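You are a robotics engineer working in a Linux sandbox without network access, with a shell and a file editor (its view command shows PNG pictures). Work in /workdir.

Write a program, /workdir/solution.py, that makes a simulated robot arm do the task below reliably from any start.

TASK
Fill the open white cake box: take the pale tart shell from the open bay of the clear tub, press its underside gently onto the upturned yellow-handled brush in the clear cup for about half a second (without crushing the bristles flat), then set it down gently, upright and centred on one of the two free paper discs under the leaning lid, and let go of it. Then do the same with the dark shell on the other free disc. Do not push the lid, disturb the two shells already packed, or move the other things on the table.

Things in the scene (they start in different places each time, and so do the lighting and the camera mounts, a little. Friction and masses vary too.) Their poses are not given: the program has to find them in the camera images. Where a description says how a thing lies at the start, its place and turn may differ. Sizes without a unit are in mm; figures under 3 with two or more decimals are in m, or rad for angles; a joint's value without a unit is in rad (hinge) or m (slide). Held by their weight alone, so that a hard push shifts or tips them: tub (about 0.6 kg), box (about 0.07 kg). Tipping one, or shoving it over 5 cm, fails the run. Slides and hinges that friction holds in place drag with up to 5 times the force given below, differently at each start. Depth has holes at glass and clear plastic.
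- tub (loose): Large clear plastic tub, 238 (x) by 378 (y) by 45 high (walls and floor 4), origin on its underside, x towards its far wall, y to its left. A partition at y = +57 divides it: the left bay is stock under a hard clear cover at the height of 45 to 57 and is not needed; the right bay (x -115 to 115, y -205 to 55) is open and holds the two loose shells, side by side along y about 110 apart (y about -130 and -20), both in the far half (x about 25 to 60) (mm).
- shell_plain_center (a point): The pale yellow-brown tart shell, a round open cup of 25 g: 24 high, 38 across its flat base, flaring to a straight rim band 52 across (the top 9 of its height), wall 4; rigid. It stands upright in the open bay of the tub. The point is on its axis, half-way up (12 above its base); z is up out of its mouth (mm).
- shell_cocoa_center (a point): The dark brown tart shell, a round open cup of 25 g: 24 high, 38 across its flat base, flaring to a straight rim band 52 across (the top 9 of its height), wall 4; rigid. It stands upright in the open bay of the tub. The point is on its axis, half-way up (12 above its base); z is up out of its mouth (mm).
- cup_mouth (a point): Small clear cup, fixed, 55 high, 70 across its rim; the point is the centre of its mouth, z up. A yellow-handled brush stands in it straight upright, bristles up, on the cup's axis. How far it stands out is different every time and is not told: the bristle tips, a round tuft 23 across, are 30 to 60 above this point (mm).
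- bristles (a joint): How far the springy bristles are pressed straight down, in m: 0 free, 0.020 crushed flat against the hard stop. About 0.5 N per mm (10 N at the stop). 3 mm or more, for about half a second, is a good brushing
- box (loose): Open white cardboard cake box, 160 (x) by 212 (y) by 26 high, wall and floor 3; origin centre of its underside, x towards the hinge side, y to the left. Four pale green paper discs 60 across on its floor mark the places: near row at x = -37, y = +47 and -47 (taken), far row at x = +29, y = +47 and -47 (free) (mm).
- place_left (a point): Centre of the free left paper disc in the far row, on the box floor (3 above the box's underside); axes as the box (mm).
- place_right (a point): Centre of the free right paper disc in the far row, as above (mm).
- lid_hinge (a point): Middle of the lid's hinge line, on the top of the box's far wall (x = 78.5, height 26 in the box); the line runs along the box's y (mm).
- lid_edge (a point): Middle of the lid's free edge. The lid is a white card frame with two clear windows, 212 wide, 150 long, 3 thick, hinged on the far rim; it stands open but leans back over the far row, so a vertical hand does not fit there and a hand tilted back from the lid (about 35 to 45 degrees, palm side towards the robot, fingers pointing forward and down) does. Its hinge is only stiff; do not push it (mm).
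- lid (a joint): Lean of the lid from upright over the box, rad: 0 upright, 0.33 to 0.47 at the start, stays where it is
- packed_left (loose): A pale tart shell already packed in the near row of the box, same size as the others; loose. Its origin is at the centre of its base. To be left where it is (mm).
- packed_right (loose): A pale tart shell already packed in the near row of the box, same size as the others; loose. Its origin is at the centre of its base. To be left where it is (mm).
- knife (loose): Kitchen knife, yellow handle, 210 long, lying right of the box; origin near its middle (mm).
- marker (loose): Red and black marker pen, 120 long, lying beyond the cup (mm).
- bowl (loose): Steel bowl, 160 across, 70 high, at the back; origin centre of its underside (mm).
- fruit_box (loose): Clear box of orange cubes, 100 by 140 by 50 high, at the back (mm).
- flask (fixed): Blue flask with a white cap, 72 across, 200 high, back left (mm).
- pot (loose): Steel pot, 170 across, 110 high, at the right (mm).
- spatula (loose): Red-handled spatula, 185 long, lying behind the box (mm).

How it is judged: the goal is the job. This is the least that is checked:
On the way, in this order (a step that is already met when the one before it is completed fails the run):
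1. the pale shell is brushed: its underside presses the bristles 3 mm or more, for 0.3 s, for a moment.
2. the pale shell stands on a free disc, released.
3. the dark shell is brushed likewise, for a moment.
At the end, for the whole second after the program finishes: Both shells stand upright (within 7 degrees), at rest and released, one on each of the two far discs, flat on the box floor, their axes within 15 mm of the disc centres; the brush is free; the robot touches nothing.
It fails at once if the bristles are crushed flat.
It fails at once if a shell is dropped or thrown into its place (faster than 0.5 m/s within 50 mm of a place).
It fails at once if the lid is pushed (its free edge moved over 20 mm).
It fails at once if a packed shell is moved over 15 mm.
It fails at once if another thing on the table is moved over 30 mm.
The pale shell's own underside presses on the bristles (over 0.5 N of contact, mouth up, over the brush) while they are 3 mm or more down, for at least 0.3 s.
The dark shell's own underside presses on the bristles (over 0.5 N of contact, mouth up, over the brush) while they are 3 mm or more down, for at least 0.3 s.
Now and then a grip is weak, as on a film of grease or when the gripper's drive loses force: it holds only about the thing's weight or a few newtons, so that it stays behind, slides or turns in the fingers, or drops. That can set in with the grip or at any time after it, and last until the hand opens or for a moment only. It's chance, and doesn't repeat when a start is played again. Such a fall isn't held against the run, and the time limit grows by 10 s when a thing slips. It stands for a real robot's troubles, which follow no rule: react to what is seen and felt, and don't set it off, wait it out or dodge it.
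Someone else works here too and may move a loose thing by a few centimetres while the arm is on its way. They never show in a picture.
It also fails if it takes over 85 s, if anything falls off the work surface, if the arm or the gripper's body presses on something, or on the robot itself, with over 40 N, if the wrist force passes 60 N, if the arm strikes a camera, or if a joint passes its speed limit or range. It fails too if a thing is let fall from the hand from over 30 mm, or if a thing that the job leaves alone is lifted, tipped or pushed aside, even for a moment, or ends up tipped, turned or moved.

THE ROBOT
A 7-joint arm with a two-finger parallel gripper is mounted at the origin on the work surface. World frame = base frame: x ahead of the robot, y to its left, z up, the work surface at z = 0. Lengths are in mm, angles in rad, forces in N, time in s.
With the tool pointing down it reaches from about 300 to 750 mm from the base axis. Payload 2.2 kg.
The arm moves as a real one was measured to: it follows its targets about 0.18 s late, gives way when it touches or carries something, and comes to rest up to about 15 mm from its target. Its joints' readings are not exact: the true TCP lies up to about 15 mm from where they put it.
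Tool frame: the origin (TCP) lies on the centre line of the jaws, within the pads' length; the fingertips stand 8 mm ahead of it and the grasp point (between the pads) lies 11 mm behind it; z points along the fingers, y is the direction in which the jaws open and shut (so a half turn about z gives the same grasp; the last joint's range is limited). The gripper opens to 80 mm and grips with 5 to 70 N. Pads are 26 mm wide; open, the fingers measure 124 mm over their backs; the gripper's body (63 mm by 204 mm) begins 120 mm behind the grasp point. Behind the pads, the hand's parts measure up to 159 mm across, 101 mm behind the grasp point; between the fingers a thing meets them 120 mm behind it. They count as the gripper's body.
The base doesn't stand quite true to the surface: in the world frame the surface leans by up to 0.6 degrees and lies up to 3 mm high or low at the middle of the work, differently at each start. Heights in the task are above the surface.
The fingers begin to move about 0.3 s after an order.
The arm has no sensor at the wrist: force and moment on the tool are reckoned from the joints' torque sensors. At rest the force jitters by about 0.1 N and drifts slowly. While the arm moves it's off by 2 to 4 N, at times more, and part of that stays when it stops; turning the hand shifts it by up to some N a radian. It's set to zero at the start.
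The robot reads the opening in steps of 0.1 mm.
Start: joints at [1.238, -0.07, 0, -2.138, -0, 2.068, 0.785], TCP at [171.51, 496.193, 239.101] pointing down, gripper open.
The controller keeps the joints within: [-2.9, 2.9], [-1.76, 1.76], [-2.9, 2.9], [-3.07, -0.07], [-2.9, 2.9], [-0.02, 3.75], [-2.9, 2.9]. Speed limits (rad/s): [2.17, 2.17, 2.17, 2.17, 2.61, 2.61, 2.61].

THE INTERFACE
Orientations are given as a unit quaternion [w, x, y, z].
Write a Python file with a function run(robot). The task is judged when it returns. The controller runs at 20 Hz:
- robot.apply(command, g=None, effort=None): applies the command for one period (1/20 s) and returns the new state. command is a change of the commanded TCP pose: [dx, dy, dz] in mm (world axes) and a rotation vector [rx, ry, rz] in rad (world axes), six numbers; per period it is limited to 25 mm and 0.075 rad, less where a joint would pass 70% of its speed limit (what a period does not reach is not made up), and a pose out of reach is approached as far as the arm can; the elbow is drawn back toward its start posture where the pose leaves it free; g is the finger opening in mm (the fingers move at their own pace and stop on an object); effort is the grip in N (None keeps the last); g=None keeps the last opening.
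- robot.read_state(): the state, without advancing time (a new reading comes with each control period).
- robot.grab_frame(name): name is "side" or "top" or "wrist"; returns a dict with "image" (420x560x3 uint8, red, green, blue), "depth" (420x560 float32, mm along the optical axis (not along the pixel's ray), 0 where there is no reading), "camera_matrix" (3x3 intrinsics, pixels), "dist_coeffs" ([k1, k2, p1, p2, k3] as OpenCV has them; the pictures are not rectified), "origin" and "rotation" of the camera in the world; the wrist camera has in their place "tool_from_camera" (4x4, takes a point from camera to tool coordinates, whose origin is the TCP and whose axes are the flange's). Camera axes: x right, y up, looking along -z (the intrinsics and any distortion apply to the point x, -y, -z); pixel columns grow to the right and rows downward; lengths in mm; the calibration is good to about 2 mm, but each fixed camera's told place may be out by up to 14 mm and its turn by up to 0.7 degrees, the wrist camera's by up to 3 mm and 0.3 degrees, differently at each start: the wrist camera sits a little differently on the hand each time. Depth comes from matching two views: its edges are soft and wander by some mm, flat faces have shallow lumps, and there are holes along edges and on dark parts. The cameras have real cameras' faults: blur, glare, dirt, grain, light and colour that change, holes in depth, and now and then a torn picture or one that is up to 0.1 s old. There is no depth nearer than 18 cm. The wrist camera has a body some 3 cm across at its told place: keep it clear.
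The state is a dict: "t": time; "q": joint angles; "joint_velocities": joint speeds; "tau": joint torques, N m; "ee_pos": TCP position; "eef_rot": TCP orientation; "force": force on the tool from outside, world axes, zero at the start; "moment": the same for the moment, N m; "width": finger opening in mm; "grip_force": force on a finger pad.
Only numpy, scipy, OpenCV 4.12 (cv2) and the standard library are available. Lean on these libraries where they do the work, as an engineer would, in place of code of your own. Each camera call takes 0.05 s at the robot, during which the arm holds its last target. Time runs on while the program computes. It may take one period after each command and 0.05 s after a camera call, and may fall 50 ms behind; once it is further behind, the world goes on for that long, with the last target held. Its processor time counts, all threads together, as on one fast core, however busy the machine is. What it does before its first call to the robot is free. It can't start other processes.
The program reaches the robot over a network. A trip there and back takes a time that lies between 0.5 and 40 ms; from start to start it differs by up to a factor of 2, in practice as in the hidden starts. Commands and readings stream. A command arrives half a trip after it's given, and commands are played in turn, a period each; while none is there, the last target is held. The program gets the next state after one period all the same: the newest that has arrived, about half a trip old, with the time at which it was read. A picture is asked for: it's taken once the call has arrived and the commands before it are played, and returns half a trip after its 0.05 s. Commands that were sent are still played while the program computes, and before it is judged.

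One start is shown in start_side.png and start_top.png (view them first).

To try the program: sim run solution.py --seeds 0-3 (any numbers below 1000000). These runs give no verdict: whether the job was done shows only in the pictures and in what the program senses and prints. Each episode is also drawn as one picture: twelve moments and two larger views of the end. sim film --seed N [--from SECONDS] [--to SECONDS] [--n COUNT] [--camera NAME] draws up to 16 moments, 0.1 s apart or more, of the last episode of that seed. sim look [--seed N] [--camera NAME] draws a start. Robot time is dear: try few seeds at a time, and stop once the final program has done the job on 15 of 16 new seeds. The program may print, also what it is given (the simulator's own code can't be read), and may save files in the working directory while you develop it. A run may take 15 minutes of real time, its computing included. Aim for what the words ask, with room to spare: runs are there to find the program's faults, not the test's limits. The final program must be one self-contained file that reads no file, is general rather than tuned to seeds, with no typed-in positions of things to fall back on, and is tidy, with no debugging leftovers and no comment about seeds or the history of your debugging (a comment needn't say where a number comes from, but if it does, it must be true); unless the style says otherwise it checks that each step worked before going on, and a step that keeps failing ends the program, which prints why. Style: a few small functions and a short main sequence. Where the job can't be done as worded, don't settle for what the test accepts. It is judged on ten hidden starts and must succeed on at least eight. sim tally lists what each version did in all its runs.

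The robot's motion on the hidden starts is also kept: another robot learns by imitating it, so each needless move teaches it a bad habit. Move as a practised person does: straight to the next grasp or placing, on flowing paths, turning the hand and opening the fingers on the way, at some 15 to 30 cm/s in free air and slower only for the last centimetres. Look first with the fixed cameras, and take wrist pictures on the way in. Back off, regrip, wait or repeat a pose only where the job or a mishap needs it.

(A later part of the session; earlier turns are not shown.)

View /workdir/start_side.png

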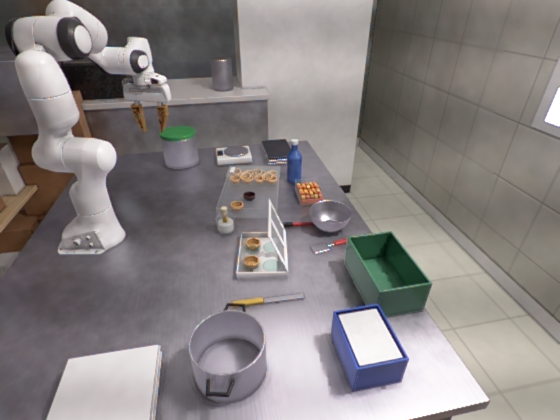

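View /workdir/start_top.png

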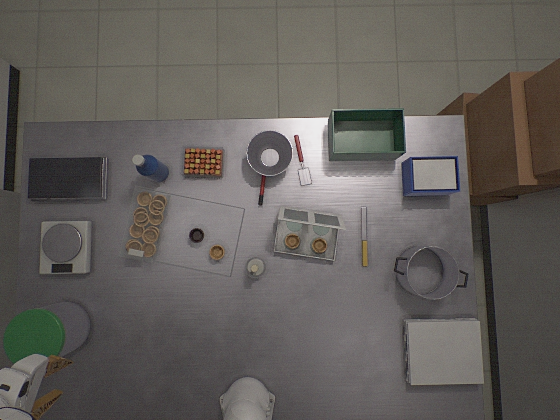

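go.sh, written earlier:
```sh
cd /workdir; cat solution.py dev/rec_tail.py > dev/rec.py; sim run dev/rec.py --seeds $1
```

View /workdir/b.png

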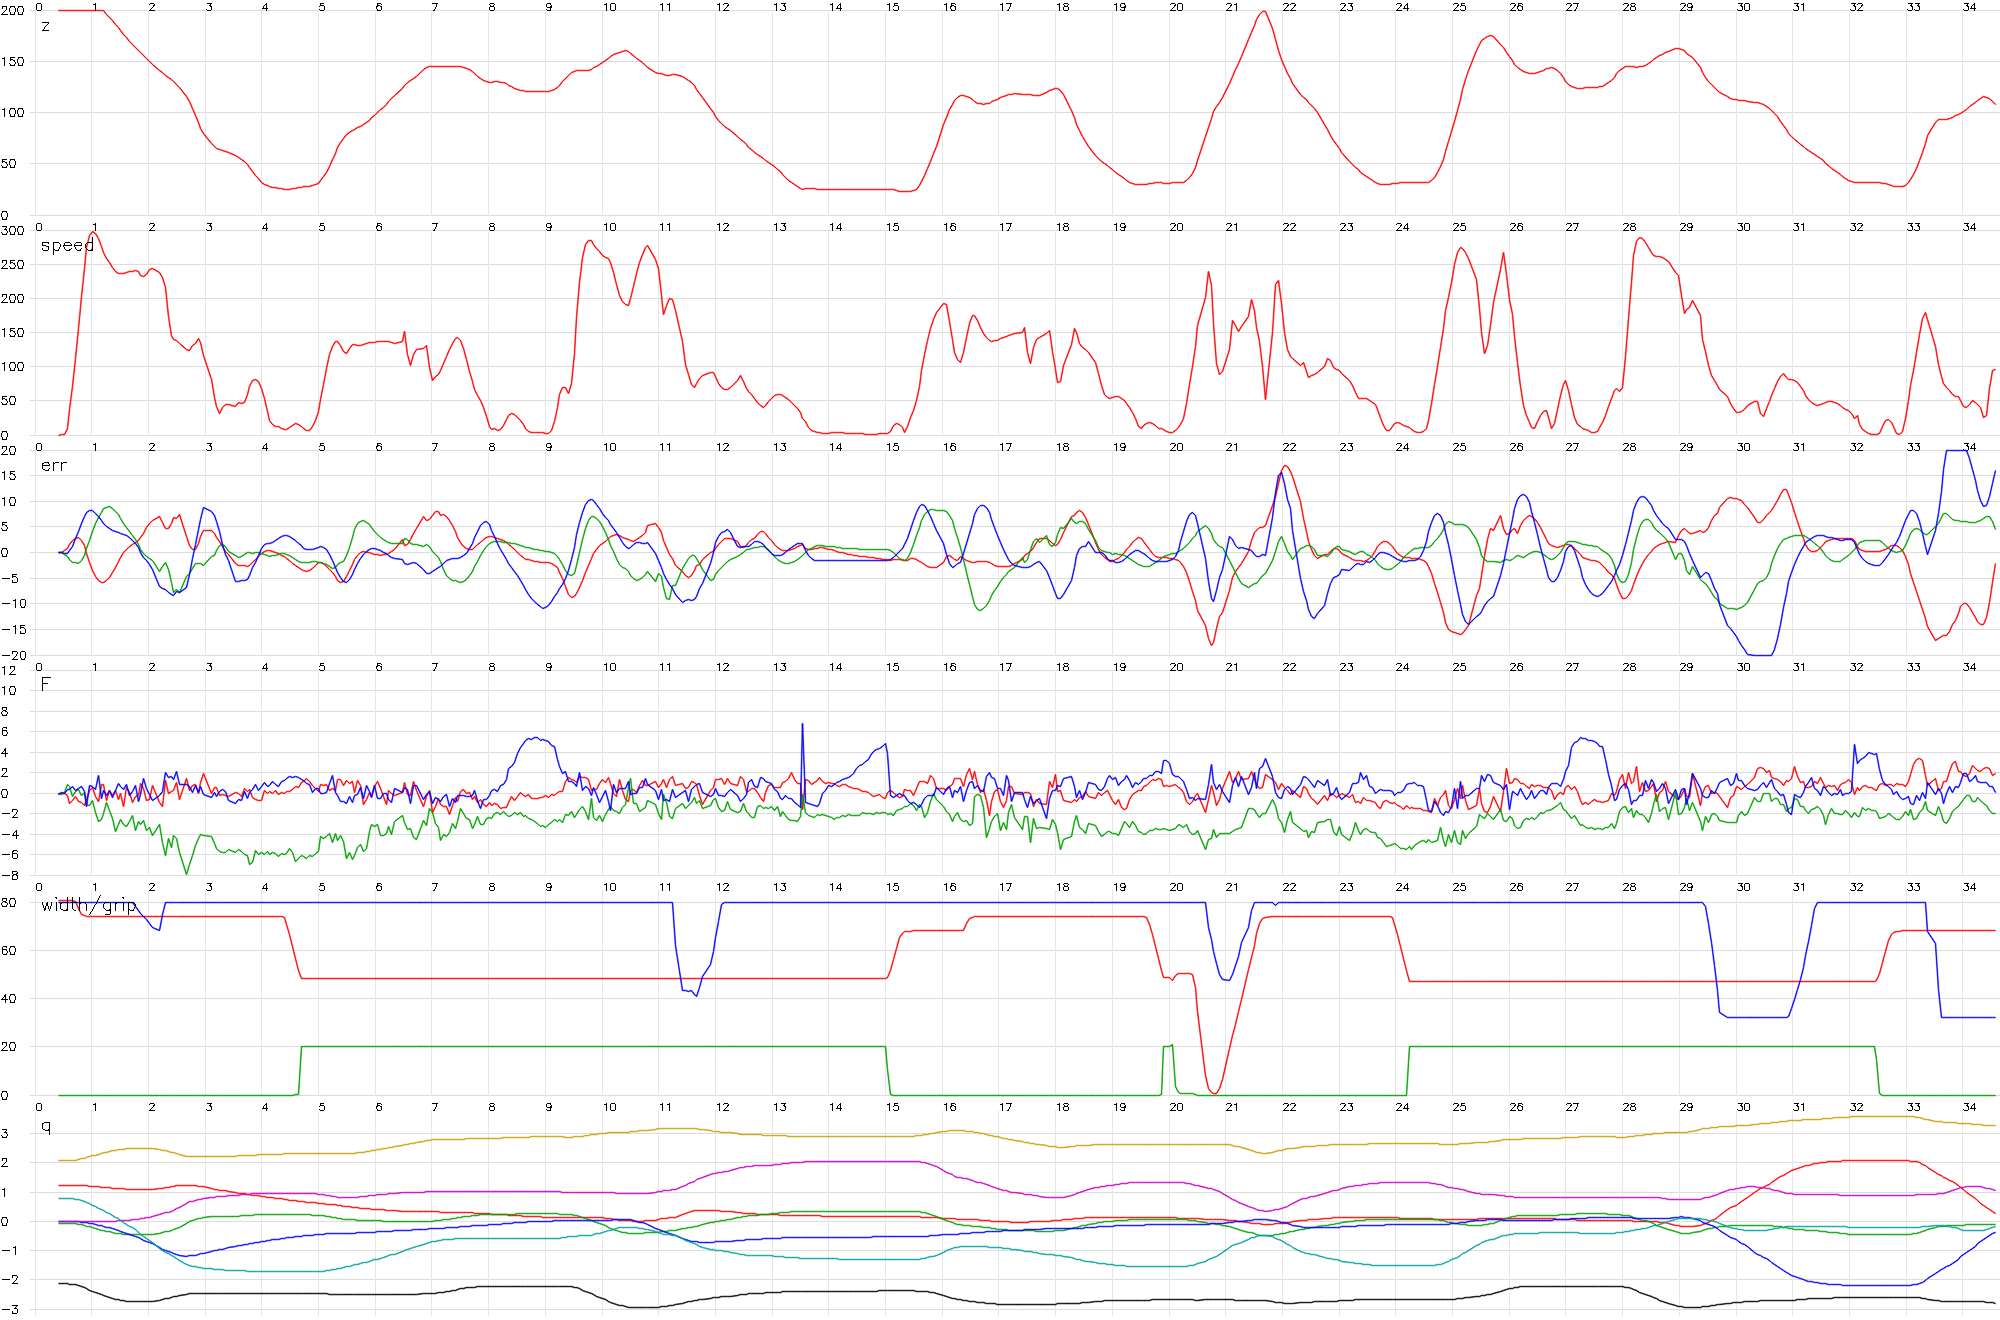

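```bash
cd /workdir; sim film --seed 5 --from 30 --to 35.5 --n 12 --camera side; cat > dev/t11.py <<'E'
import sys;sys.path[:0]=['.','dev']
from show import *
import kin,t5
from t5 import sim,pose,b
from multiprocessing import Pool
np.set_printoptions(suppress=True,linewidth=200,precision=2)
Ws=[np.array([0,0,.031,0,.0125,0,0]),np.array([0,1,1,1,1,1,0])*.032]
def h(y):return np.array([np.cos(y),np.sin(y),0,0,0])
U=np.array([0,0,1.,0,0]);Y=np.array([0,0,0,1.,0])
def one(a):
    r,rel,cup,prof,m=a;t5.W=Ws[m];t=np.radians(31);be=np.radians(-16);by=be+np.radians(rel);pl=r*h(be)[:2]
    sk=lambda want,cap:np.radians(np.clip(want-rel,0,cap))*Y
    P=pose(pl,23,by,t);B=pose(cup,125,b(cup)+easy_slant(np.r_[cup,0])-.2,t)
    a1=P+105*U-80*h(by)+sk(*prof[0]);a2=P+70*U-48*h(by)+sk(*prof[1]);a3=P+34*U-10*h(by)+sk(*prof[2]);a4=P+sk(*prof[3])
    sh=pose((480,180),110,b((480,180))+.9,t)
    way=[(sh,250,20),(B,250,30),(a1,250,0),(a2,130,0),(a3,90,0),(a4,50,20),(a3,130,0),(a2,160,0),(a1,160,10)]
    o=sim(way)[2:]
    return max(abs(x[0][2]) for x in o),min(x[1].min() for x in o),max(x[2] for x in o)
if __name__=='__main__':
  for k in ('52336','52588'):
   S=steps(k)
   for W in Ws:
    t5.W=W;q=kin.q0.copy();E=[]
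    for x in S: r=x['ref'][1:];q=t5.step(q,r[:3],kin.hand(r[3],r[4]));E.append(q)
    E=np.array(E)[:-5]-[x['s']['q'] for x in S[5:]];print(k,np.sqrt((E**2).mean(0)),E[-45])
  rs=(440,480,530,580,640);rels=(-3,4,10,16,24)
  with Pool(4) as Pl:
   for prof in ([(0,0)]*4,[(40,30),(35,25),(25,10),(0,0)],[(45,40),(40,30),(30,15),(15,5)],[(45,40),(40,35),(30,20),(20,10)]):
    R=np.array(Pl.map(one,[(r,rel,(520,-10),prof,0) for r in rs for rel in rels])).reshape(5,5,3)
    print(prof,' q3 | margin | speed');print(np.hstack([R[...,i] for i in range(3)]))
E
OMP_NUM_THREADS=1 OPENBLAS_NUM_THREADS=1 python3 dev/t11.py; ls -t pics | head -1
```

```text
picture: /workdir/pics/part_0_5.png
52336 [1.53 1.62 1.01 0.3  0.62 1.5  1.3 ] [ 0.73 -2.34  2.15  0.38 -0.81  1.58 -2.2 ]
52336 [0.72 0.3  0.75 0.09 0.55 0.23 0.41] [ 0.06  0.03 -0.08 -0.03 -0.12 -0.02  0.13]
52588 [0.04 0.03 0.04 0.02 0.02 0.02 0.03] [-0.01 -0.01  0.01 -0.01  0.01 -0.01 -0.01]
52588 [0.04 0.03 0.04 0.02 0.02 0.02 0.03] [ 0.02 -0.01 -0.03 -0.01  0.01 -0.02 -0.01]
[(0, 0), (0, 0), (0, 0), (0, 0)]  q3 | margin | speed
[[ 0.48  1.2   1.87  1.82  1.75 -0.21 -0.22 -0.15 -0.13 -0.08  1.97  3.26  6.78  3.3   2.65]
 [ 0.43  1.97  1.91  1.86  1.01 -0.07 -0.05 -0.01  0.01  0.05  2.06  6.68  6.61  3.84  2.11]
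 [ 0.36  2.16  1.92  0.65  0.57  0.1  -0.01 -0.    0.18  0.22  2.25  3.39  4.    2.    1.34]
 [ 2.51  0.45  0.39  0.41  0.48 -0.01  0.28  0.32  0.34  0.38 16.5   3.99  1.97  1.37  1.04]
 [ 0.34  0.34  0.38  0.43  0.48  0.36  0.45  0.46  0.46  0.46  9.1   2.32  1.17  0.86  0.66]]
[(40, 30), (35, 25), (25, 10), (0, 0)]  q3 | margin | speed
[[ 1.88  1.82  1.76  1.05  0.87 -0.27 -0.23 -0.23 -0.01  0.02  4.8   3.57  5.2   2.88  2.38]
 [ 1.86  0.72  0.63  0.62  0.61 -0.33  0.05  0.1   0.11  0.14  2.97  2.36  1.8   1.65  1.61]
 [ 0.61  0.55  0.54  0.53  0.53  0.19  0.22  0.26  0.27  0.3   1.98  1.5   1.46  1.32  1.17]
 [ 0.45  0.5   0.54  0.54  0.55  0.35  0.39  0.42  0.43  0.44  1.29  1.28  1.27  1.17  0.87]
 [ 0.46  0.5   0.53  0.53  0.53  0.46  0.46  0.46  0.46  0.46  0.91  1.02  1.01  0.91  0.57]]
[(45, 40), (40, 30), (30, 15), (15, 5)]  q3 | margin | speed
[[ 1.84  1.77  0.77  0.75  0.69 -0.24 -0.23  0.01  0.03  0.05  3.77  4.2   2.2   1.97  1.91]
 [ 0.73  0.62  0.6   0.6   0.59  0.06  0.11  0.13  0.15  0.17  2.91  1.94  1.63  1.63  1.43]
 [ 0.53  0.53  0.54  0.54  0.56  0.23  0.27  0.29  0.31  0.33  1.72  1.47  1.39  1.46  1.08]
 [ 0.5   0.54  0.56  0.56  0.57  0.39  0.43  0.44  0.44  0.45  1.28  1.26  1.24  1.31  0.9 ]
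 [ 0.5   0.53  0.54  0.54  0.54  0.46  0.46  0.46  0.46  0.46  0.99  1.01  0.95  0.96  0.69]]
[(45, 40), (40, 35), (30, 20), (20, 10)]  q3 | margin | speed
[[ 1.79  0.87  0.78  0.75  0.69 -0.21 -0.01  0.01  0.03  0.05  3.38  2.41  1.98  1.97  1.91]
 [ 0.67  0.61  0.6   0.6   0.59  0.06  0.11  0.13  0.15  0.17  2.    1.63  1.53  1.54  1.43]
 [ 0.54  0.54  0.54  0.54  0.56  0.23  0.27  0.29  0.31  0.33  1.48  1.4   1.33  1.34  1.08]
 [ 0.5   0.54  0.56  0.56  0.57  0.39  0.43  0.44  0.44  0.45  1.26  1.23  1.18  1.2   0.9 ]
 [ 0.5   0.53  0.54  0.54  0.54  0.46  0.46  0.46  0.46  0.46  1.01  0.96  0.89  0.9   0.69]]
part_0_5.png
```

View /workdir/pics/part_0_5.png

View /workdir/pics/film_15_5.png

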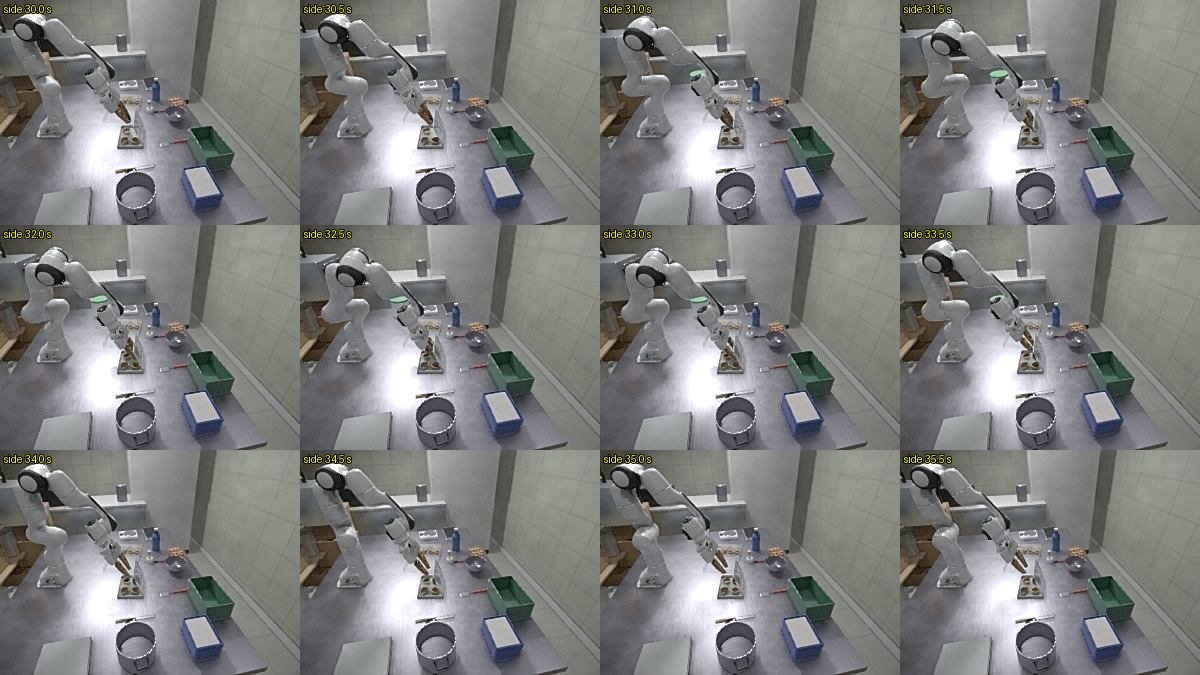

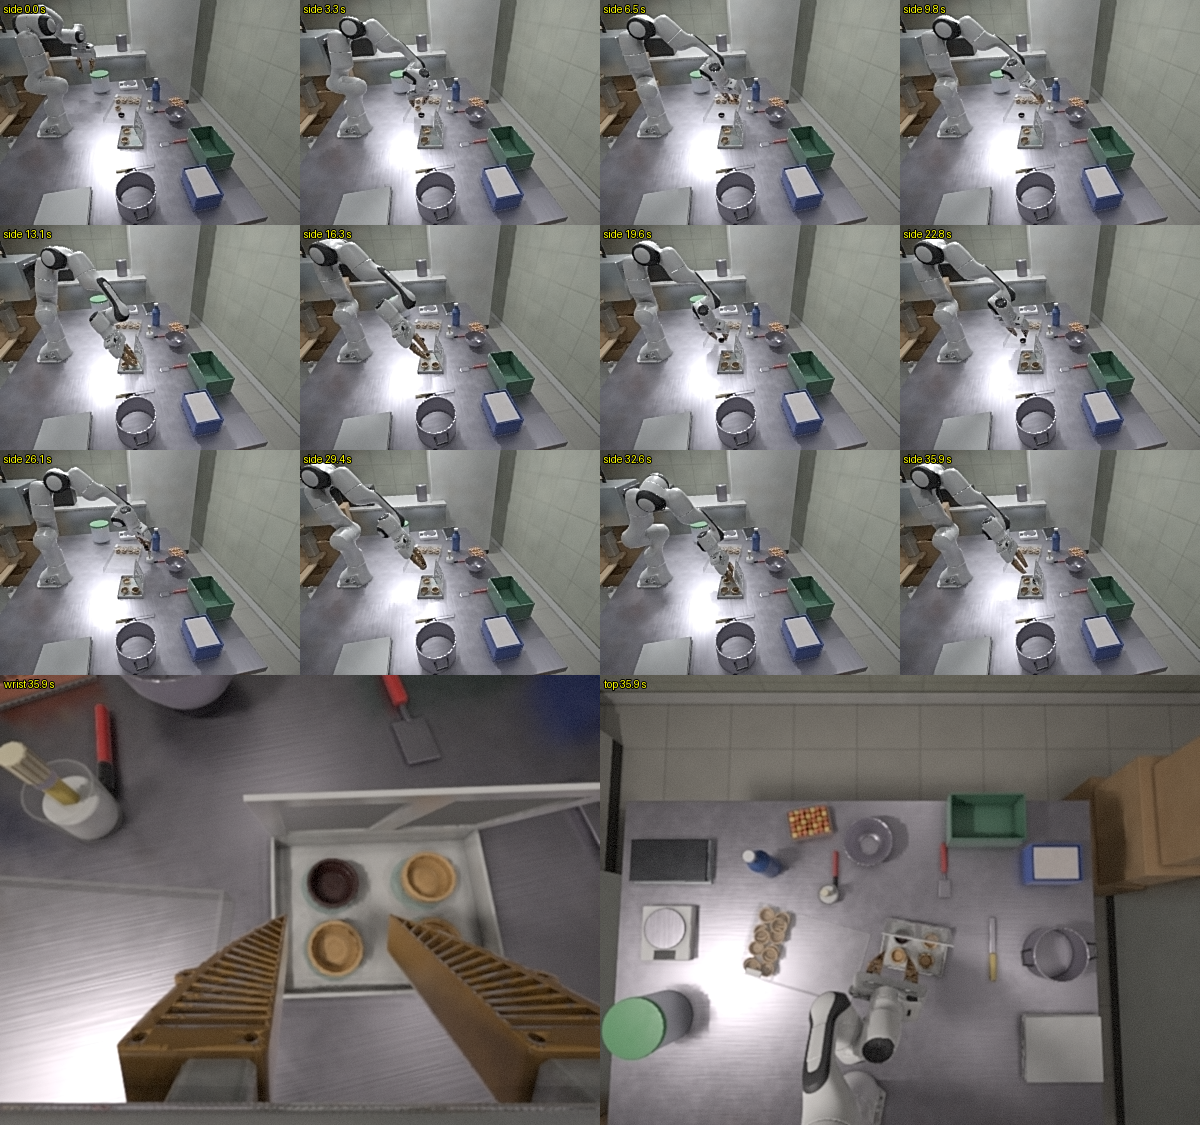

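```bash
cd /workdir; cat > dev/t12.py <<'E'
import sys;sys.path[:0]=['.','dev']
from show import *
import kin,t5
from t5 import sim,pose,b
from t11 import Ws,h,U,Y
from multiprocessing import Pool
np.set_printoptions(suppress=True,linewidth=200,precision=2)
T=np.array([0,0,0,0,1.])
def path(P,rel,prof):
    by=P[3];return [P+u*U-k*h(by)+np.radians(np.clip(w-rel,0,cap))*Y-np.radians(dt*np.clip((30-rel)/20,0,1))*T for u,k,w,cap,dt in prof]
def one(a):
    r,rel,cup,prof,m=a;t5.W=Ws[m];t=np.radians(31);be=np.radians(-16);by=be+np.radians(rel);pl=r*h(be)[:2]
    P=pose(pl,23,by,t);B=pose(cup,125,b(cup)+easy_slant(np.r_[cup,0])-.2,t)
    a1,a2,a3,a4=path(P,rel,prof)
    sh=pose((480,180),110,b((480,180))+.9,t)
    o=sim([(sh,250,20),(B,250,30),(a1,250,0),(a2,130,0),(a3,90,0),(a4,50,20),(a3,130,0),(a2,160,0),(a1,160,10)])[2:]
    return max(abs(x[0][2]) for x in o),min(x[1].min() for x in o),max(x[2] for x in o)
lid=cKDTree([(78.5-s*np.sin(.47)-1.5,y,26+s*np.cos(.47)) for s in range(0,151,3) for y in range(-106,107,3)])
H=np.vstack([hand_points(52,False)]+[outline(31.5,102,-z,5) for z in (131,140,150)]+[outline(25,66,-112,5)])
with Pool(4) as Pl:
  rs=(450,490,530,580);rels=(-3,4,10,16,24)
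  for prof in ([(105,80,45,40,0),(70,48,40,30,0),(34,10,30,12,0),(0,0,15,3,0)],[(105,80,0,0,14),(70,48,0,0,12),(34,10,0,0,6),(0,0,0,0,0)],[(100,65,45,25,10),(68,40,40,22,8),(34,10,30,10,4),(0,0,0,0,0)],[(100,60,45,40,0),(68,36,40,30,0),(34,10,30,14,0),(0,0,0,0,0)],[(100,60,45,35,8),(68,36,40,28,6),(34,11,30,12,2),(0,0,0,0,0)]):
    w=path(np.r_[32,47,23.5,0,TILT],-3,prof)
    print(prof,'\nclear',[clearance(lid,H,np.linspace(p,q,10),99).min().round(1) for p,q in zip(w,w[1:])])
    R=np.array(Pl.map(one,[(r,rel,(520,-10),prof,1) for r in rs for rel in rels])).reshape(4,5,3)
    print(np.hstack([R[...,i] for i in range(3)]))
E
OMP_NUM_THREADS=1 OPENBLAS_NUM_THREADS=1 python3 dev/t12.py
```

```text
[(105, 80, 45, 40, 0), (70, 48, 40, 30, 0), (34, 10, 30, 12, 0), (0, 0, 15, 3, 0)] 
clear [np.float64(17.0), np.float64(11.0), np.float64(9.2)]
[[ 2.01  0.82  0.65  0.65  0.62 -0.1   0.02  0.04  0.06  0.08  2.5   4.66  2.09  2.05  1.78]
 [ 0.92  0.63  0.6   0.59  0.59  0.09  0.15  0.16  0.18  0.2   3.36  2.11  1.58  1.68  1.39]
 [ 0.75  0.56  0.54  0.54  0.56  0.22  0.27  0.29  0.31  0.33  2.32  1.63  1.3   1.46  1.1 ]
 [ 0.58  0.54  0.56  0.56  0.57  0.39  0.43  0.44  0.44  0.45  1.44  1.14  1.09  1.3   0.88]]
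[(105, 80, 0, 0, 14), (70, 48, 0, 0, 12), (34, 10, 0, 0, 6), (0, 0, 0, 0, 0)] 
clear [np.float64(32.7), np.float64(15.3), np.float64(12.2)]
[[ 0.34  0.87  1.97  1.91  1.83  0.02 -0.    0.03 -0.01 -0.04  1.52  3.63  7.43  4.13  2.51]
 [ 2.17  0.75  0.52  0.52  0.65  0.03  0.13  0.14  0.11  0.1  11.8  14.19  6.28  3.75  1.97]
 [ 0.66  0.63  0.34  0.3   0.5   0.1   0.13  0.26  0.23  0.23  3.84  2.42  3.97  2.73  1.43]
 [ 0.18  0.27  0.69  0.26  0.43  0.27  0.27  0.24  0.37  0.39  1.54  1.48  1.61  2.14  1.04]]
[(100, 65, 45, 25, 10), (68, 40, 40, 22, 8), (34, 10, 30, 10, 4), (0, 0, 0, 0, 0)] 
clear [np.float64(10.1), np.float64(9.5), np.float64(6.0)]
[[ 2.05  1.97  0.79  0.64  0.59 -0.09 -0.08  0.09  0.1   0.12  5.01  3.99  4.63  2.97  2.13]
 [ 0.96  0.72  0.52  0.49  0.54  0.14  0.17  0.21  0.22  0.25  7.48  4.22  3.08  2.28  1.69]
 [ 0.78  0.59  0.43  0.46  0.53  0.26  0.3   0.33  0.35  0.37  4.37  2.83  2.43  1.93  1.41]
 [ 0.62  0.46  0.44  0.49  0.54  0.42  0.44  0.45  0.46  0.46  2.33  2.33  2.29  1.87  1.12]]
[(100, 60, 45, 40, 0), (68, 36, 40, 30, 0), (34, 10, 30, 14, 0), (0, 0, 0, 0, 0)] 
clear [np.float64(6.7), np.float64(7.3), np.float64(7.7)]
[[ 2.01  0.7   0.61  0.61  0.6  -0.15  0.08  0.1   0.11  0.13  3.74  2.63  1.99  1.94  1.87]
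 [ 0.95  0.68  0.57  0.57  0.57  0.15  0.21  0.22  0.24  0.25  3.02  1.9   1.63  1.55  1.5 ]
 [ 0.82  0.61  0.55  0.55  0.57  0.29  0.34  0.36  0.37  0.38  2.03  1.46  1.39  1.38  1.24]
 [ 0.63  0.54  0.55  0.55  0.56  0.45  0.46  0.46  0.46  0.46  1.25  1.11  1.16  1.23  0.97]]
[(100, 60, 45, 35, 8), (68, 36, 40, 28, 6), (34, 11, 30, 12, 2), (0, 0, 0, 0, 0)] 
clear [np.float64(3.1), np.float64(3.6), np.float64(7.9)]
[[ 2.03  0.89  0.64  0.62  0.59 -0.11  0.1   0.13  0.13  0.13  3.53  5.24  2.95  2.74  2.09]
 [ 0.93  0.7   0.51  0.51  0.55  0.17  0.22  0.26  0.25  0.26  4.49  2.81  2.26  2.19  1.69]
 [ 0.78  0.6   0.46  0.49  0.54  0.3   0.34  0.38  0.38  0.39  2.69  2.05  1.93  1.86  1.44]
 [ 0.61  0.47  0.5   0.52  0.55  0.45  0.46  0.46  0.46  0.46  1.64  1.7   1.78  1.64  1.16]]
```

```bash
cd /workdir; cat > dev/t13.py <<'E'
import sys;sys.path[:0]=['.','dev']
from show import *
import kin
from scipy.ndimage import gaussian_filter1d as G
np.set_printoptions(suppress=True,linewidth=200,precision=3)
W=np.array([1,1,1,300,300,300]);AA=[];YY=[];RQ=[]
for k in sys.argv[1:]:
    S=steps(k);tr=np.array([x['ref'][0] for x in S]);ref=np.array([x['ref'][1:] for x in S]);ex=np.array([x['trim']+x.get('ff',0) for x in S]);S=[x['s'] for x in S]
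    t=np.array([s['t'] for s in S]);it=lambda A:np.mean([[np.interp(t-l,tr,c) for c in A.T] for l in Arm.LAGS],0).T
    due=it(ref);R=Rotation.from_quat([s['eef_rot'] for s in S],scalar_first=True);P=np.array([s['ee_pos'] for s in S])
    E=(np.c_[due[:,:3]-P,(hand_rotation(due)*R.inv()).as_rotvec()]+it(ex))*W
    J=np.array([jacobian(s['q'],s['ee_pos']) for s in S])*W[:,None];QD=np.array([s['joint_velocities'] for s in S]);QDD=np.gradient(G(QD,1,axis=0),t,axis=0)
    RQ.append(np.c_[np.linalg.norm(P-304*R.apply(UP)-[0,0,333],axis=1),[s['q'][3] for s in S]])
    A=np.concatenate([J*np.tanh(QD/.02)[:,None],J*QD[:,None],J*QDD[:,None]],2);n=14
    ok=np.convolve((abs(QD)/JOINT_SPEEDS).max(1)>.55,np.ones(2*n),'same')[n//2:-n//2]==0
    A=(A[n:]-A[:-n])[ok].reshape(-1,21);y=(E[n:]-E[:-n])[ok].ravel();AA.append(A);YY.append(y)
for A,y in list(zip(AA,YY))+[(np.vstack(AA),np.hstack(YY))]:
  for m in (14,21):
    c=np.linalg.lstsq(A[:,:m],y,rcond=None)[0];print(y.reshape(-1,6).std(0)[:3].round(1),(y-A[:,:m]@c).reshape(-1,6).std(0).round(1));print(c.reshape(-1,7))
RQ=np.vstack(RQ)
for r in range(220,340,10):
    m=(RQ[:,0]>=r)&(RQ[:,0]<r+10)
    if m.any(): print(r,RQ[m,1].min().round(2),RQ[m,1].max().round(2))
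E
python3 dev/t13.py 52588 52336
```

```text
[11.4  5.9  7.8] [5.  3.7 6.1 2.7 3.4 2.4]
[[ 0.002  0.003  0.001  0.007  0.016  0.008  0.02 ]
 [ 0.014  0.088 -0.009  0.091  0.022  0.028  0.049]]
[11.4  5.9  7.8] [4.9 3.3 5.8 2.7 3.2 2.5]
[[ 0.001  0.002  0.     0.006  0.016  0.007  0.019]
 [ 0.013  0.091 -0.003  0.094  0.023  0.032  0.047]
 [ 0.004  0.007  0.004  0.006  0.005  0.002  0.004]]
[10.2  4.1  8.8] [7.1 3.6 6.2 3.6 3.6 3.5]
[[0.002 0.001 0.001 0.005 0.007 0.005 0.014]
 [0.026 0.067 0.019 0.057 0.039 0.025 0.05 ]]
[10.2  4.1  8.8] [6.9 3.3 5.9 3.8 3.4 3.2]
[[ 0.002  0.001  0.001  0.005  0.008  0.005  0.014]
 [ 0.018  0.07   0.021  0.059  0.038  0.025  0.049]
 [ 0.004  0.005  0.005  0.003  0.     0.002 -0.001]]
[10.8  5.1  8.3] [6.4 3.9 6.3 3.3 3.6 3.2]
[[0.002 0.002 0.    0.006 0.011 0.007 0.016]
 [0.013 0.072 0.012 0.068 0.031 0.024 0.047]]
[10.8  5.1  8.3] [6.3 3.4 6.  3.4 3.4 3.1]
[[ 0.002  0.001 -0.     0.006  0.011  0.007  0.017]
 [ 0.009  0.075  0.014  0.07   0.031  0.026  0.047]
 [ 0.004  0.006  0.005  0.004  0.002  0.003  0.   ]]
290 -2.96 -2.94
300 -2.95 -2.9
310 -2.95 -2.85
320 -2.92 -2.84
330 -2.89 -2.73
```

```bash
cd /workdir; cat > dev/t14.py <<'E'
import sys;sys.path[:0]=['.','dev']
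from show import *
import kin
from scipy.signal import lfilter
np.set_printoptions(suppress=True,linewidth=200,precision=2)
# Cartesian error = sum_j J_j * FIR_j(qdot_j): step response tail of each joint
W=np.array([1,1,1,300,300,300]);AA=[];YY=[]
for k in sys.argv[1:]:
    S=steps(k);tr=np.array([x['ref'][0] for x in S]);ref=np.array([x['ref'][1:] for x in S]);ex=np.array([x['trim']+x.get('ff',0) for x in S]);S=[x['s'] for x in S]
    t=np.array([s['t'] for s in S]);it=lambda A:np.mean([[np.interp(t-l,tr,c) for c in A.T] for l in Arm.LAGS],0).T
    due=it(ref);R=Rotation.from_quat([s['eef_rot'] for s in S],scalar_first=True);P=np.array([s['ee_pos'] for s in S])
    E=(np.c_[due[:,:3]-P,(hand_rotation(due)*R.inv()).as_rotvec()]+it(ex))*W
    J=np.array([jacobian(s['q'],s['ee_pos']) for s in S])*W[:,None];QD=np.array([s['joint_velocities'] for s in S])
    lp=lambda X,tau:lfilter([.055/tau],[1,.055/tau-1],X,axis=0)
    sg=np.tanh(QD/.02)
    F=[sg,QD,lp(QD,.3),lp(QD,1.),lp(sg,.3),lp(sg,1.)]
    A=np.concatenate([J*f[:,None] for f in F],2);n=14
    ok=np.convolve((abs(QD)/JOINT_SPEEDS).max(1)>.55,np.ones(2*n),'same')[n//2:-n//2]==0
    AA.append((A[n:]-A[:-n])[ok].reshape(-1,A.shape[2]));YY.append((E[n:]-E[:-n])[ok].ravel())
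    Eq=np.array([np.linalg.pinv(j)@e for j,e in zip(J,E)])
    im=np.full((900,2000,3),255,np.uint8)
    for r,j in enumerate((1,3,5)):
        cv2.line(im,(0,150+300*r),(2000,150+300*r),(200,)*3)
        for y,c in ((Eq[:,j]*1500,(0,0,255)),(QD[:,j]*130,(255,0,0))): cv2.polylines(im,[np.int32(np.c_[t/t[-1]*2000,150+300*r-y])],False,c,1,cv2.LINE_AA)
    if k==sys.argv[1]: cv2.imwrite('a.png',im)
A,y=np.vstack(AA),np.hstack(YY)
for m in (14,21,28,42):
    c=np.linalg.lstsq(A[:,:m],y,rcond=None)[0];print((y-A[:,:m]@c).reshape(-1,6).std(0).round(1));print(100*c.reshape(-1,7))
E
python3 dev/t14.py 52588 52336
```

View /workdir/a.png

```text
[6.4 3.9 6.3 3.3 3.6 3.2]
[[0.18 0.24 0.01 0.62 1.07 0.69 1.63]
 [1.29 7.21 1.22 6.81 3.08 2.44 4.74]]
[6.4 3.6 6.2 3.4 3.5 3. ]
[[ 0.17  0.21 -0.01  0.55  1.07  0.69  1.63]
 [ 3.29  8.4   3.58  7.4   2.78  3.6   3.35]
 [-3.42 -1.71 -2.94 -0.79  0.58 -1.65  2.03]]
[6.3 3.5 6.1 3.3 3.5 3. ]
[[ 0.14  0.19  0.    0.56  1.11  0.67  1.63]
 [ 3.17  9.99  4.05  9.03  3.09  5.32  4.15]
 [-3.54 -5.77 -4.36 -4.92 -0.45 -6.36  0.05]
 [ 0.52  5.6   1.8   5.54  1.17  6.57  2.36]]
[5.9 3.4 5.8 3.3 3.6 2.8]
[[  0.08  -0.39   0.22   0.3    0.6    0.01   1.17]
 [  3.16  11.02   3.46   8.98   3.45   7.23   4.32]
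 [ -3.83  -8.7   -3.41  -3.9   -1.24 -11.49  -0.02]
 [  0.83   7.37   1.25  -0.49  -0.15  10.09   0.59]
 [  0.29   1.16  -0.33   0.07   1.15   1.85   0.93]
 [ -0.29  -0.12   0.2    2.04  -0.41  -1.8   -0.16]]
```

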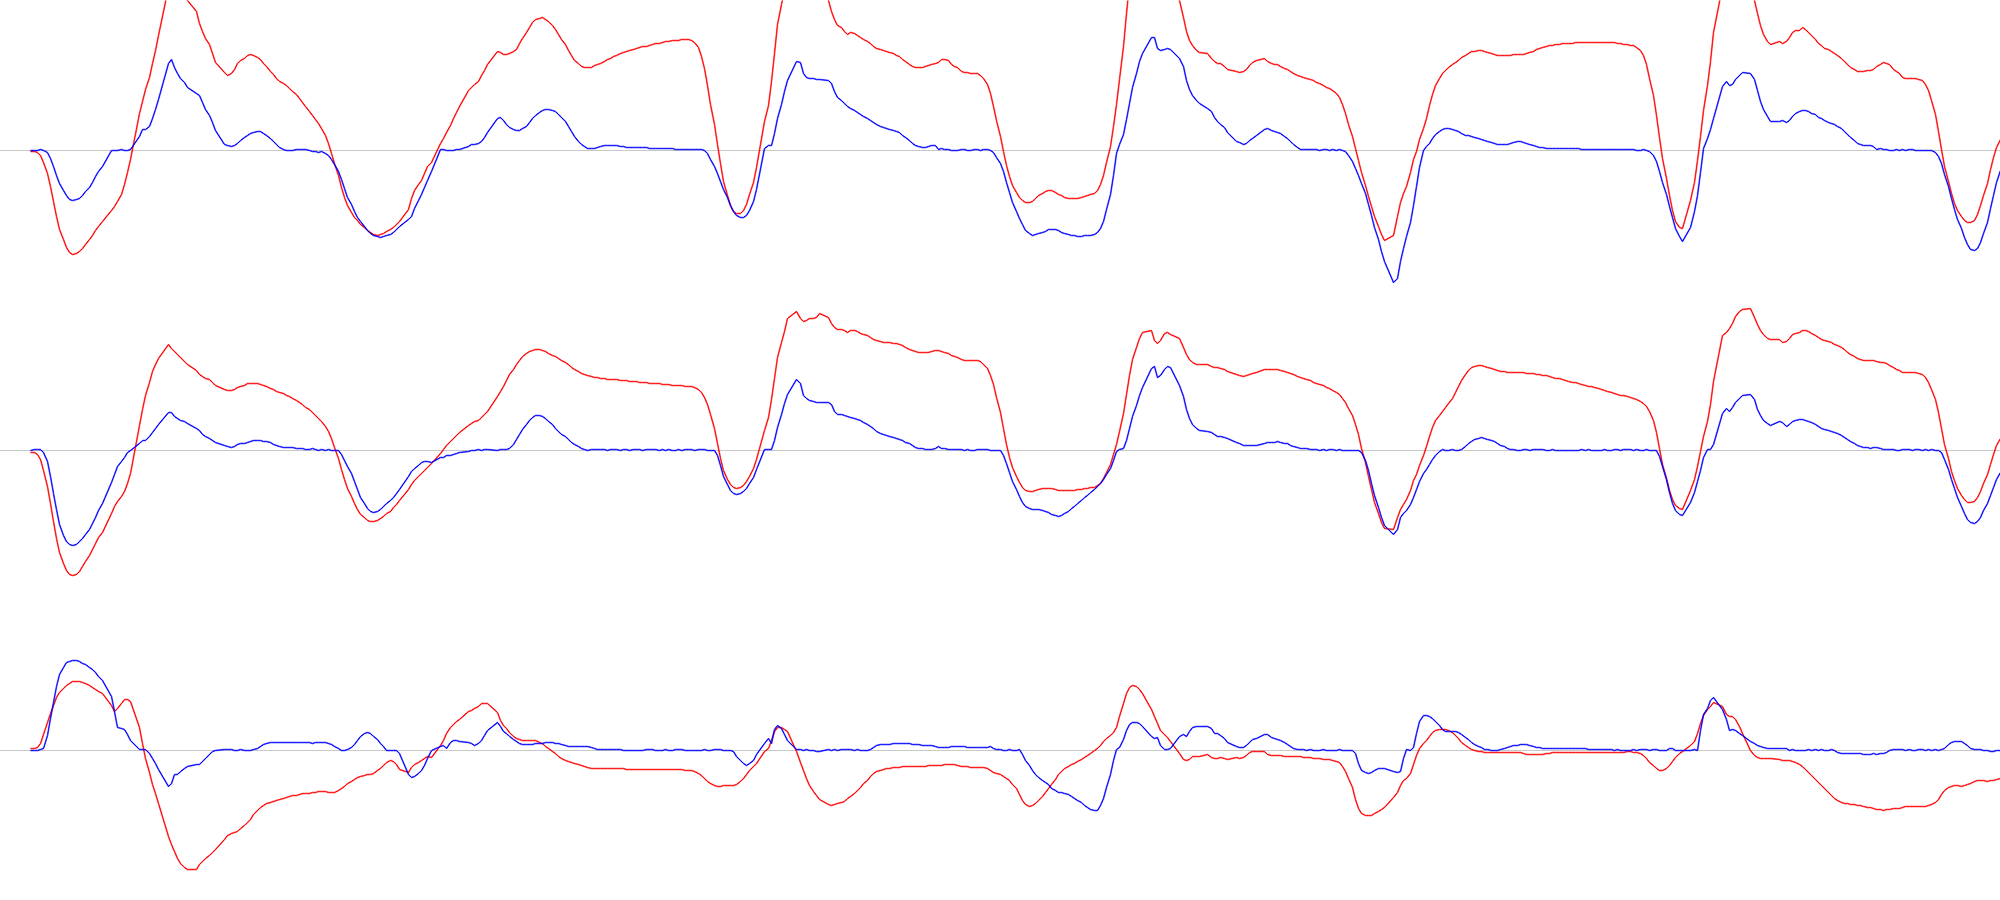

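```bash
cd /workdir; cat > dev/ed.py <<'E'
def edit(*pairs,fn='/workdir/solution.py'):
    s=open(fn).read()
    for a,b in pairs:
        assert s.count(a)==1,(s.count(a),a)
        s=s.replace(a,b)
    open(fn,'w').write(s)
E
python3 - <<'E'
import sys;sys.path.insert(0,'dev')
from ed import edit
edit(("np.radians(31) ","np.radians(32) "),("TURN_RATE = 0.8 ","TURN_RATE = 1.1 "),
("260.0, 130.0, 60.0, 30.0","260.0, 130.0, 60.0, 25.0"),
("[0.02, 0.085, 0.01, 0.09, 0.02, 0.06, 0.035]","[0.015, 0.075, 0.01, 0.075, 0.03, 0.03, 0.045]"),
("[0.002, 0.007, 0.001, 0.008, 0.013, 0.004, 0.02]","[0.002, 0.005, 0.001, 0.007, 0.012, 0.005, 0.018]"),
("velocity[:3]) / 200)","velocity[:3]) / 130)"),
("self.width < SHELL_WIDTH - 10","self.width < SHELL_WIDTH - 12"),("SHELL_WIDTH - 7 < arm","SHELL_WIDTH - 9 < arm"),
('''SHELL_PROFILE =''','''# The way in under the lid: height and distance before the place, wanted slant, greatest skew to the box.
ENTRY = [(105, 80, 0.78, 0.65), (70, 48, 0.7, 0.48), (34, 11, 0.5, 0.17)]
SHELL_PROFILE ='''),
('''def shifted(''','''def bearing(point):
    return np.arctan2(point[1], point[0])


def shifted('''),
('''def best_heading(''','''def cramp(poses):
    """How much too close the wrist comes to the shoulder for the elbow's range."""
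    wrists = poses[:, :3] - hand_rotation(poses).apply(TOOL_LENGTH * UP)
    return max(0.0, LEAST_REACH - np.linalg.norm(wrists - LINKS[0, 1] * UP, axis=1).min())


def best_heading('''),
('''JOINT_SPEEDS = ''','''TOOL_LENGTH, LEAST_REACH = 304.0, 288.0     # wrist to TCP; shoulder to wrist with the elbow nearly folded
JOINT_SPEEDS = '''),
('''    slants = np.radians(np.arange(0, 86, 5))
    yaws = np.arctan2(point[1], point[0]) + slants
    room = np.array([clearance(obstacles, hand, np.array([backed_off(pose_at(yaw), d) for d in (0, 30, 60)]), 25).min()
                     for yaw in yaws])
    return yaws[np.argmin(np.abs(slants - slant) + ((25 - room) / 13) ** 2)]
''','''    def cost(yaw):
        poses = np.array([backed_off(pose_at(yaw), distance) for distance in (0, 30, 60, 100)])
        crowding = (25 - clearance(obstacles, hand, poses, 25).min()) / 13
        return abs(yaw - bearing(point) - slant) + crowding ** 2 + cramp(poses) / 30

    return min(bearing(point) + np.radians(np.arange(0, 86, 5)), key=cost)
'''),
('''        shortfalls.append(np.max(np.minimum(wanted, margin) - clearance(obstacles, hand, poses, margin)))
''','''        shortfalls.append(np.max(np.minimum(wanted, margin) - clearance(obstacles, hand, poses, margin))
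                          + max(0.0, cramp(poses) - cramp(poses[[0, -1]])) / 2)
'''),
('''    arm.move(lambda: shifted(goal(), 7), SLOW)
    free = arm.push(6)
    arm.wait(lambda: shifted(goal(), -3), lambda: arm.push(2) - free > (2.0 if arm.gap(goal()) < 5 else 8)
             or arm.tcp[2] < goal()[2] - 2, 1.8, speed=TOUCH)
''','''    arm.move(lambda: shifted(goal(), 10), SLOW)
    free = arm.push(6)
    arm.wait(lambda: shifted(goal(), -4), lambda: arm.push(1) - free > (2.5 if arm.gap(goal()) < 5 else 9)
             or arm.tcp[2] < goal()[2] - 1, 1.8, speed=TOUCH)
'''),
('''def back_out(arm):
    """Leaves along the slope that passes between the lid and the packed shells."""
    start = arm.lead
    arm.move(lambda: shifted(start, 34, 11), NEAR)
    arm.move(lambda: shifted(start, 95, 62), 180)
''','''def entry_pose(final, stage):
    """A pose on the slope between the lid and the packed shells.

    The hand comes in at a slant, which spares the wrist, and squares up to the box on the way down."""
    up, back, slant, most_skew = ENTRY[stage]
    pose = shifted(final, up, back)
    pose[3] += np.clip(bearing(final) + slant - final[3], 0, most_skew)
    return pose
'''),
('''    def over(up, back=0):
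        return lambda: shifted(arm.carrying_pose(scene.place_point(name), box.value[3]), up, back)
''','''    def final():
        return arm.carrying_pose(scene.place_point(name), box.value[3])

    def entry(stage):
        return lambda: entry_pose(final(), stage)
'''),
('''    travel(arm, scene, name, over(105, 80), look, look_within=130)
    arm.move(over(70, 48), NEAR, look)
    if not arm.wait(over(70, 48), lambda: box.sure and abs((arm.tcp - arm.lead[:3]) @ turn(box.value[3])[:, 1]) < 30,
                    2.5, look):
        raise Mishap("the box is not to be seen")
    check_grip(arm, name)
    arm.move(over(34, 10), 90, look)
    set_down(arm, over(0))
    back_out(arm)
''','''    travel(arm, scene, name, entry(0), look, look_within=130)
    arm.move(entry(1), NEAR, look)
    if not arm.wait(entry(1), lambda: box.sure and np.linalg.norm(arm.tracking_error()[:3]) < 12, 2.5, look):
        raise Mishap("could not line up with the box")
    check_grip(arm, name)
    arm.move(entry(2), 90, look)
    set_down(arm, final)
    released = shifted(arm.lead, 4)
    for stage, speed in ((2, 100), (1, NEAR), (0, 200)):
        arm.move(lambda: entry_pose(released, stage), speed)
'''),
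('''    near, arm.touching = arm.states[0]["ee_pos"], False
''','''    near, arm.touching = arm.states[0]["ee_pos"], False
    base, yaw = scene.picked_at or (np.full(3, np.inf), 0)
    left_behind = isinstance(mishap, Slip) and np.linalg.norm(near - base) < 60
'''),
('''    if arm.held is None:
        search(arm, scene, name, near)
''','''    if arm.held is None and not left_behind:
        search(arm, scene, name, near)
'''),
('''class PoorGrip(''','''class Slip(Mishap):
    """The shell has left the fingers."""


class PoorGrip('''),('raise Mishap("the shell slipped','raise Slip("the shell slipped'),
('''    base, yaw = scene.picked_at or (np.full(3, np.inf), 0)
    left_behind = isinstance(mishap, Slip) and np.linalg.norm(near - base) < 60
''','''    left_behind = isinstance(mishap, Slip) and np.linalg.norm(near - scene.picked_at[0]) < 60
'''),
('''    if arm.lead[2] < 80:
''','''    elif left_behind:
        arm.halt(arm.path[-1][1:])
    if arm.lead[2] < 80:
''') if 0 else ('''        arm.halt(np.r_[arm.tcp, arm.lead[3:]])
''','''        arm.halt(np.r_[arm.tcp, arm.lead[3:]])
'''),
)
edit(("'set_down','back_out'","'set_down'"),fn='dev/rec_tail.py')
E
sh dev/go.sh 5,17,18,11
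```

```text
seed 5: ran (28.32 s, 0.28 s of it while the program computed)
  peaks (forces smoothed over 0.04 s; joint_speed as a share of its limit): {'wrist_N': 4.8, 'joint_speed': 0.66}
  printed:
    Both shells are brushed and packed.
    REC 52336 frames 20 margin 0.20 j4 maxerr 16 off [[-3, -3, -1], [-1, -5, -1]]
seed 17: ran (50.13 s, 0.22 s of it while the program computed)
  peaks (forces smoothed over 0.04 s; joint_speed as a share of its limit): {'wrist_N': 15.37, 'joint_speed': 0.71}
  printed:
    21.6 s: could not line up with the dark shell.
    29.5 s: could not bring the dark shell over the brush.
    29.9 s: the dark shell has slid or turned in the fingers.
    Both shells are brushed and packed.
    REC 51610 frames 43 margin -0.01 j6 maxerr 69 off [[-2, -2, 0], [-3, 6, 1]]
seed 18: ran (30.11 s, 0.35 s of it while the program computed)
  peaks (forces smoothed over 0.04 s; joint_speed as a share of its limit): {'wrist_N': 4.65, 'joint_speed': 0.5}
  printed:
    Both shells are brushed and packed.
    REC 54184 frames 21 margin 0.17 j4 maxerr 16 off [[-2, -2, 1], [-1, -2, 1]]
seed 11: ran (30.58 s, 0.33 s of it while the program computed)
  peaks (forces smoothed over 0.04 s; joint_speed as a share of its limit): {'wrist_N': 4.85, 'joint_speed': 0.6}
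  printed:
    Both shells are brushed and packed.
    REC 52128 frames 20 margin 0.07 j4 maxerr 16 off [[-2, -3, 2], [-2, -5, -1]]
seed 5 drawn, picture: /workdir/pics/film_19_5.png
seed 11 drawn, picture: /workdir/pics/film_19_11.png
seed 17 drawn, picture: /workdir/pics/film_19_17.png
seed 18 drawn, picture: /workdir/pics/film_19_18.png
4 run
```

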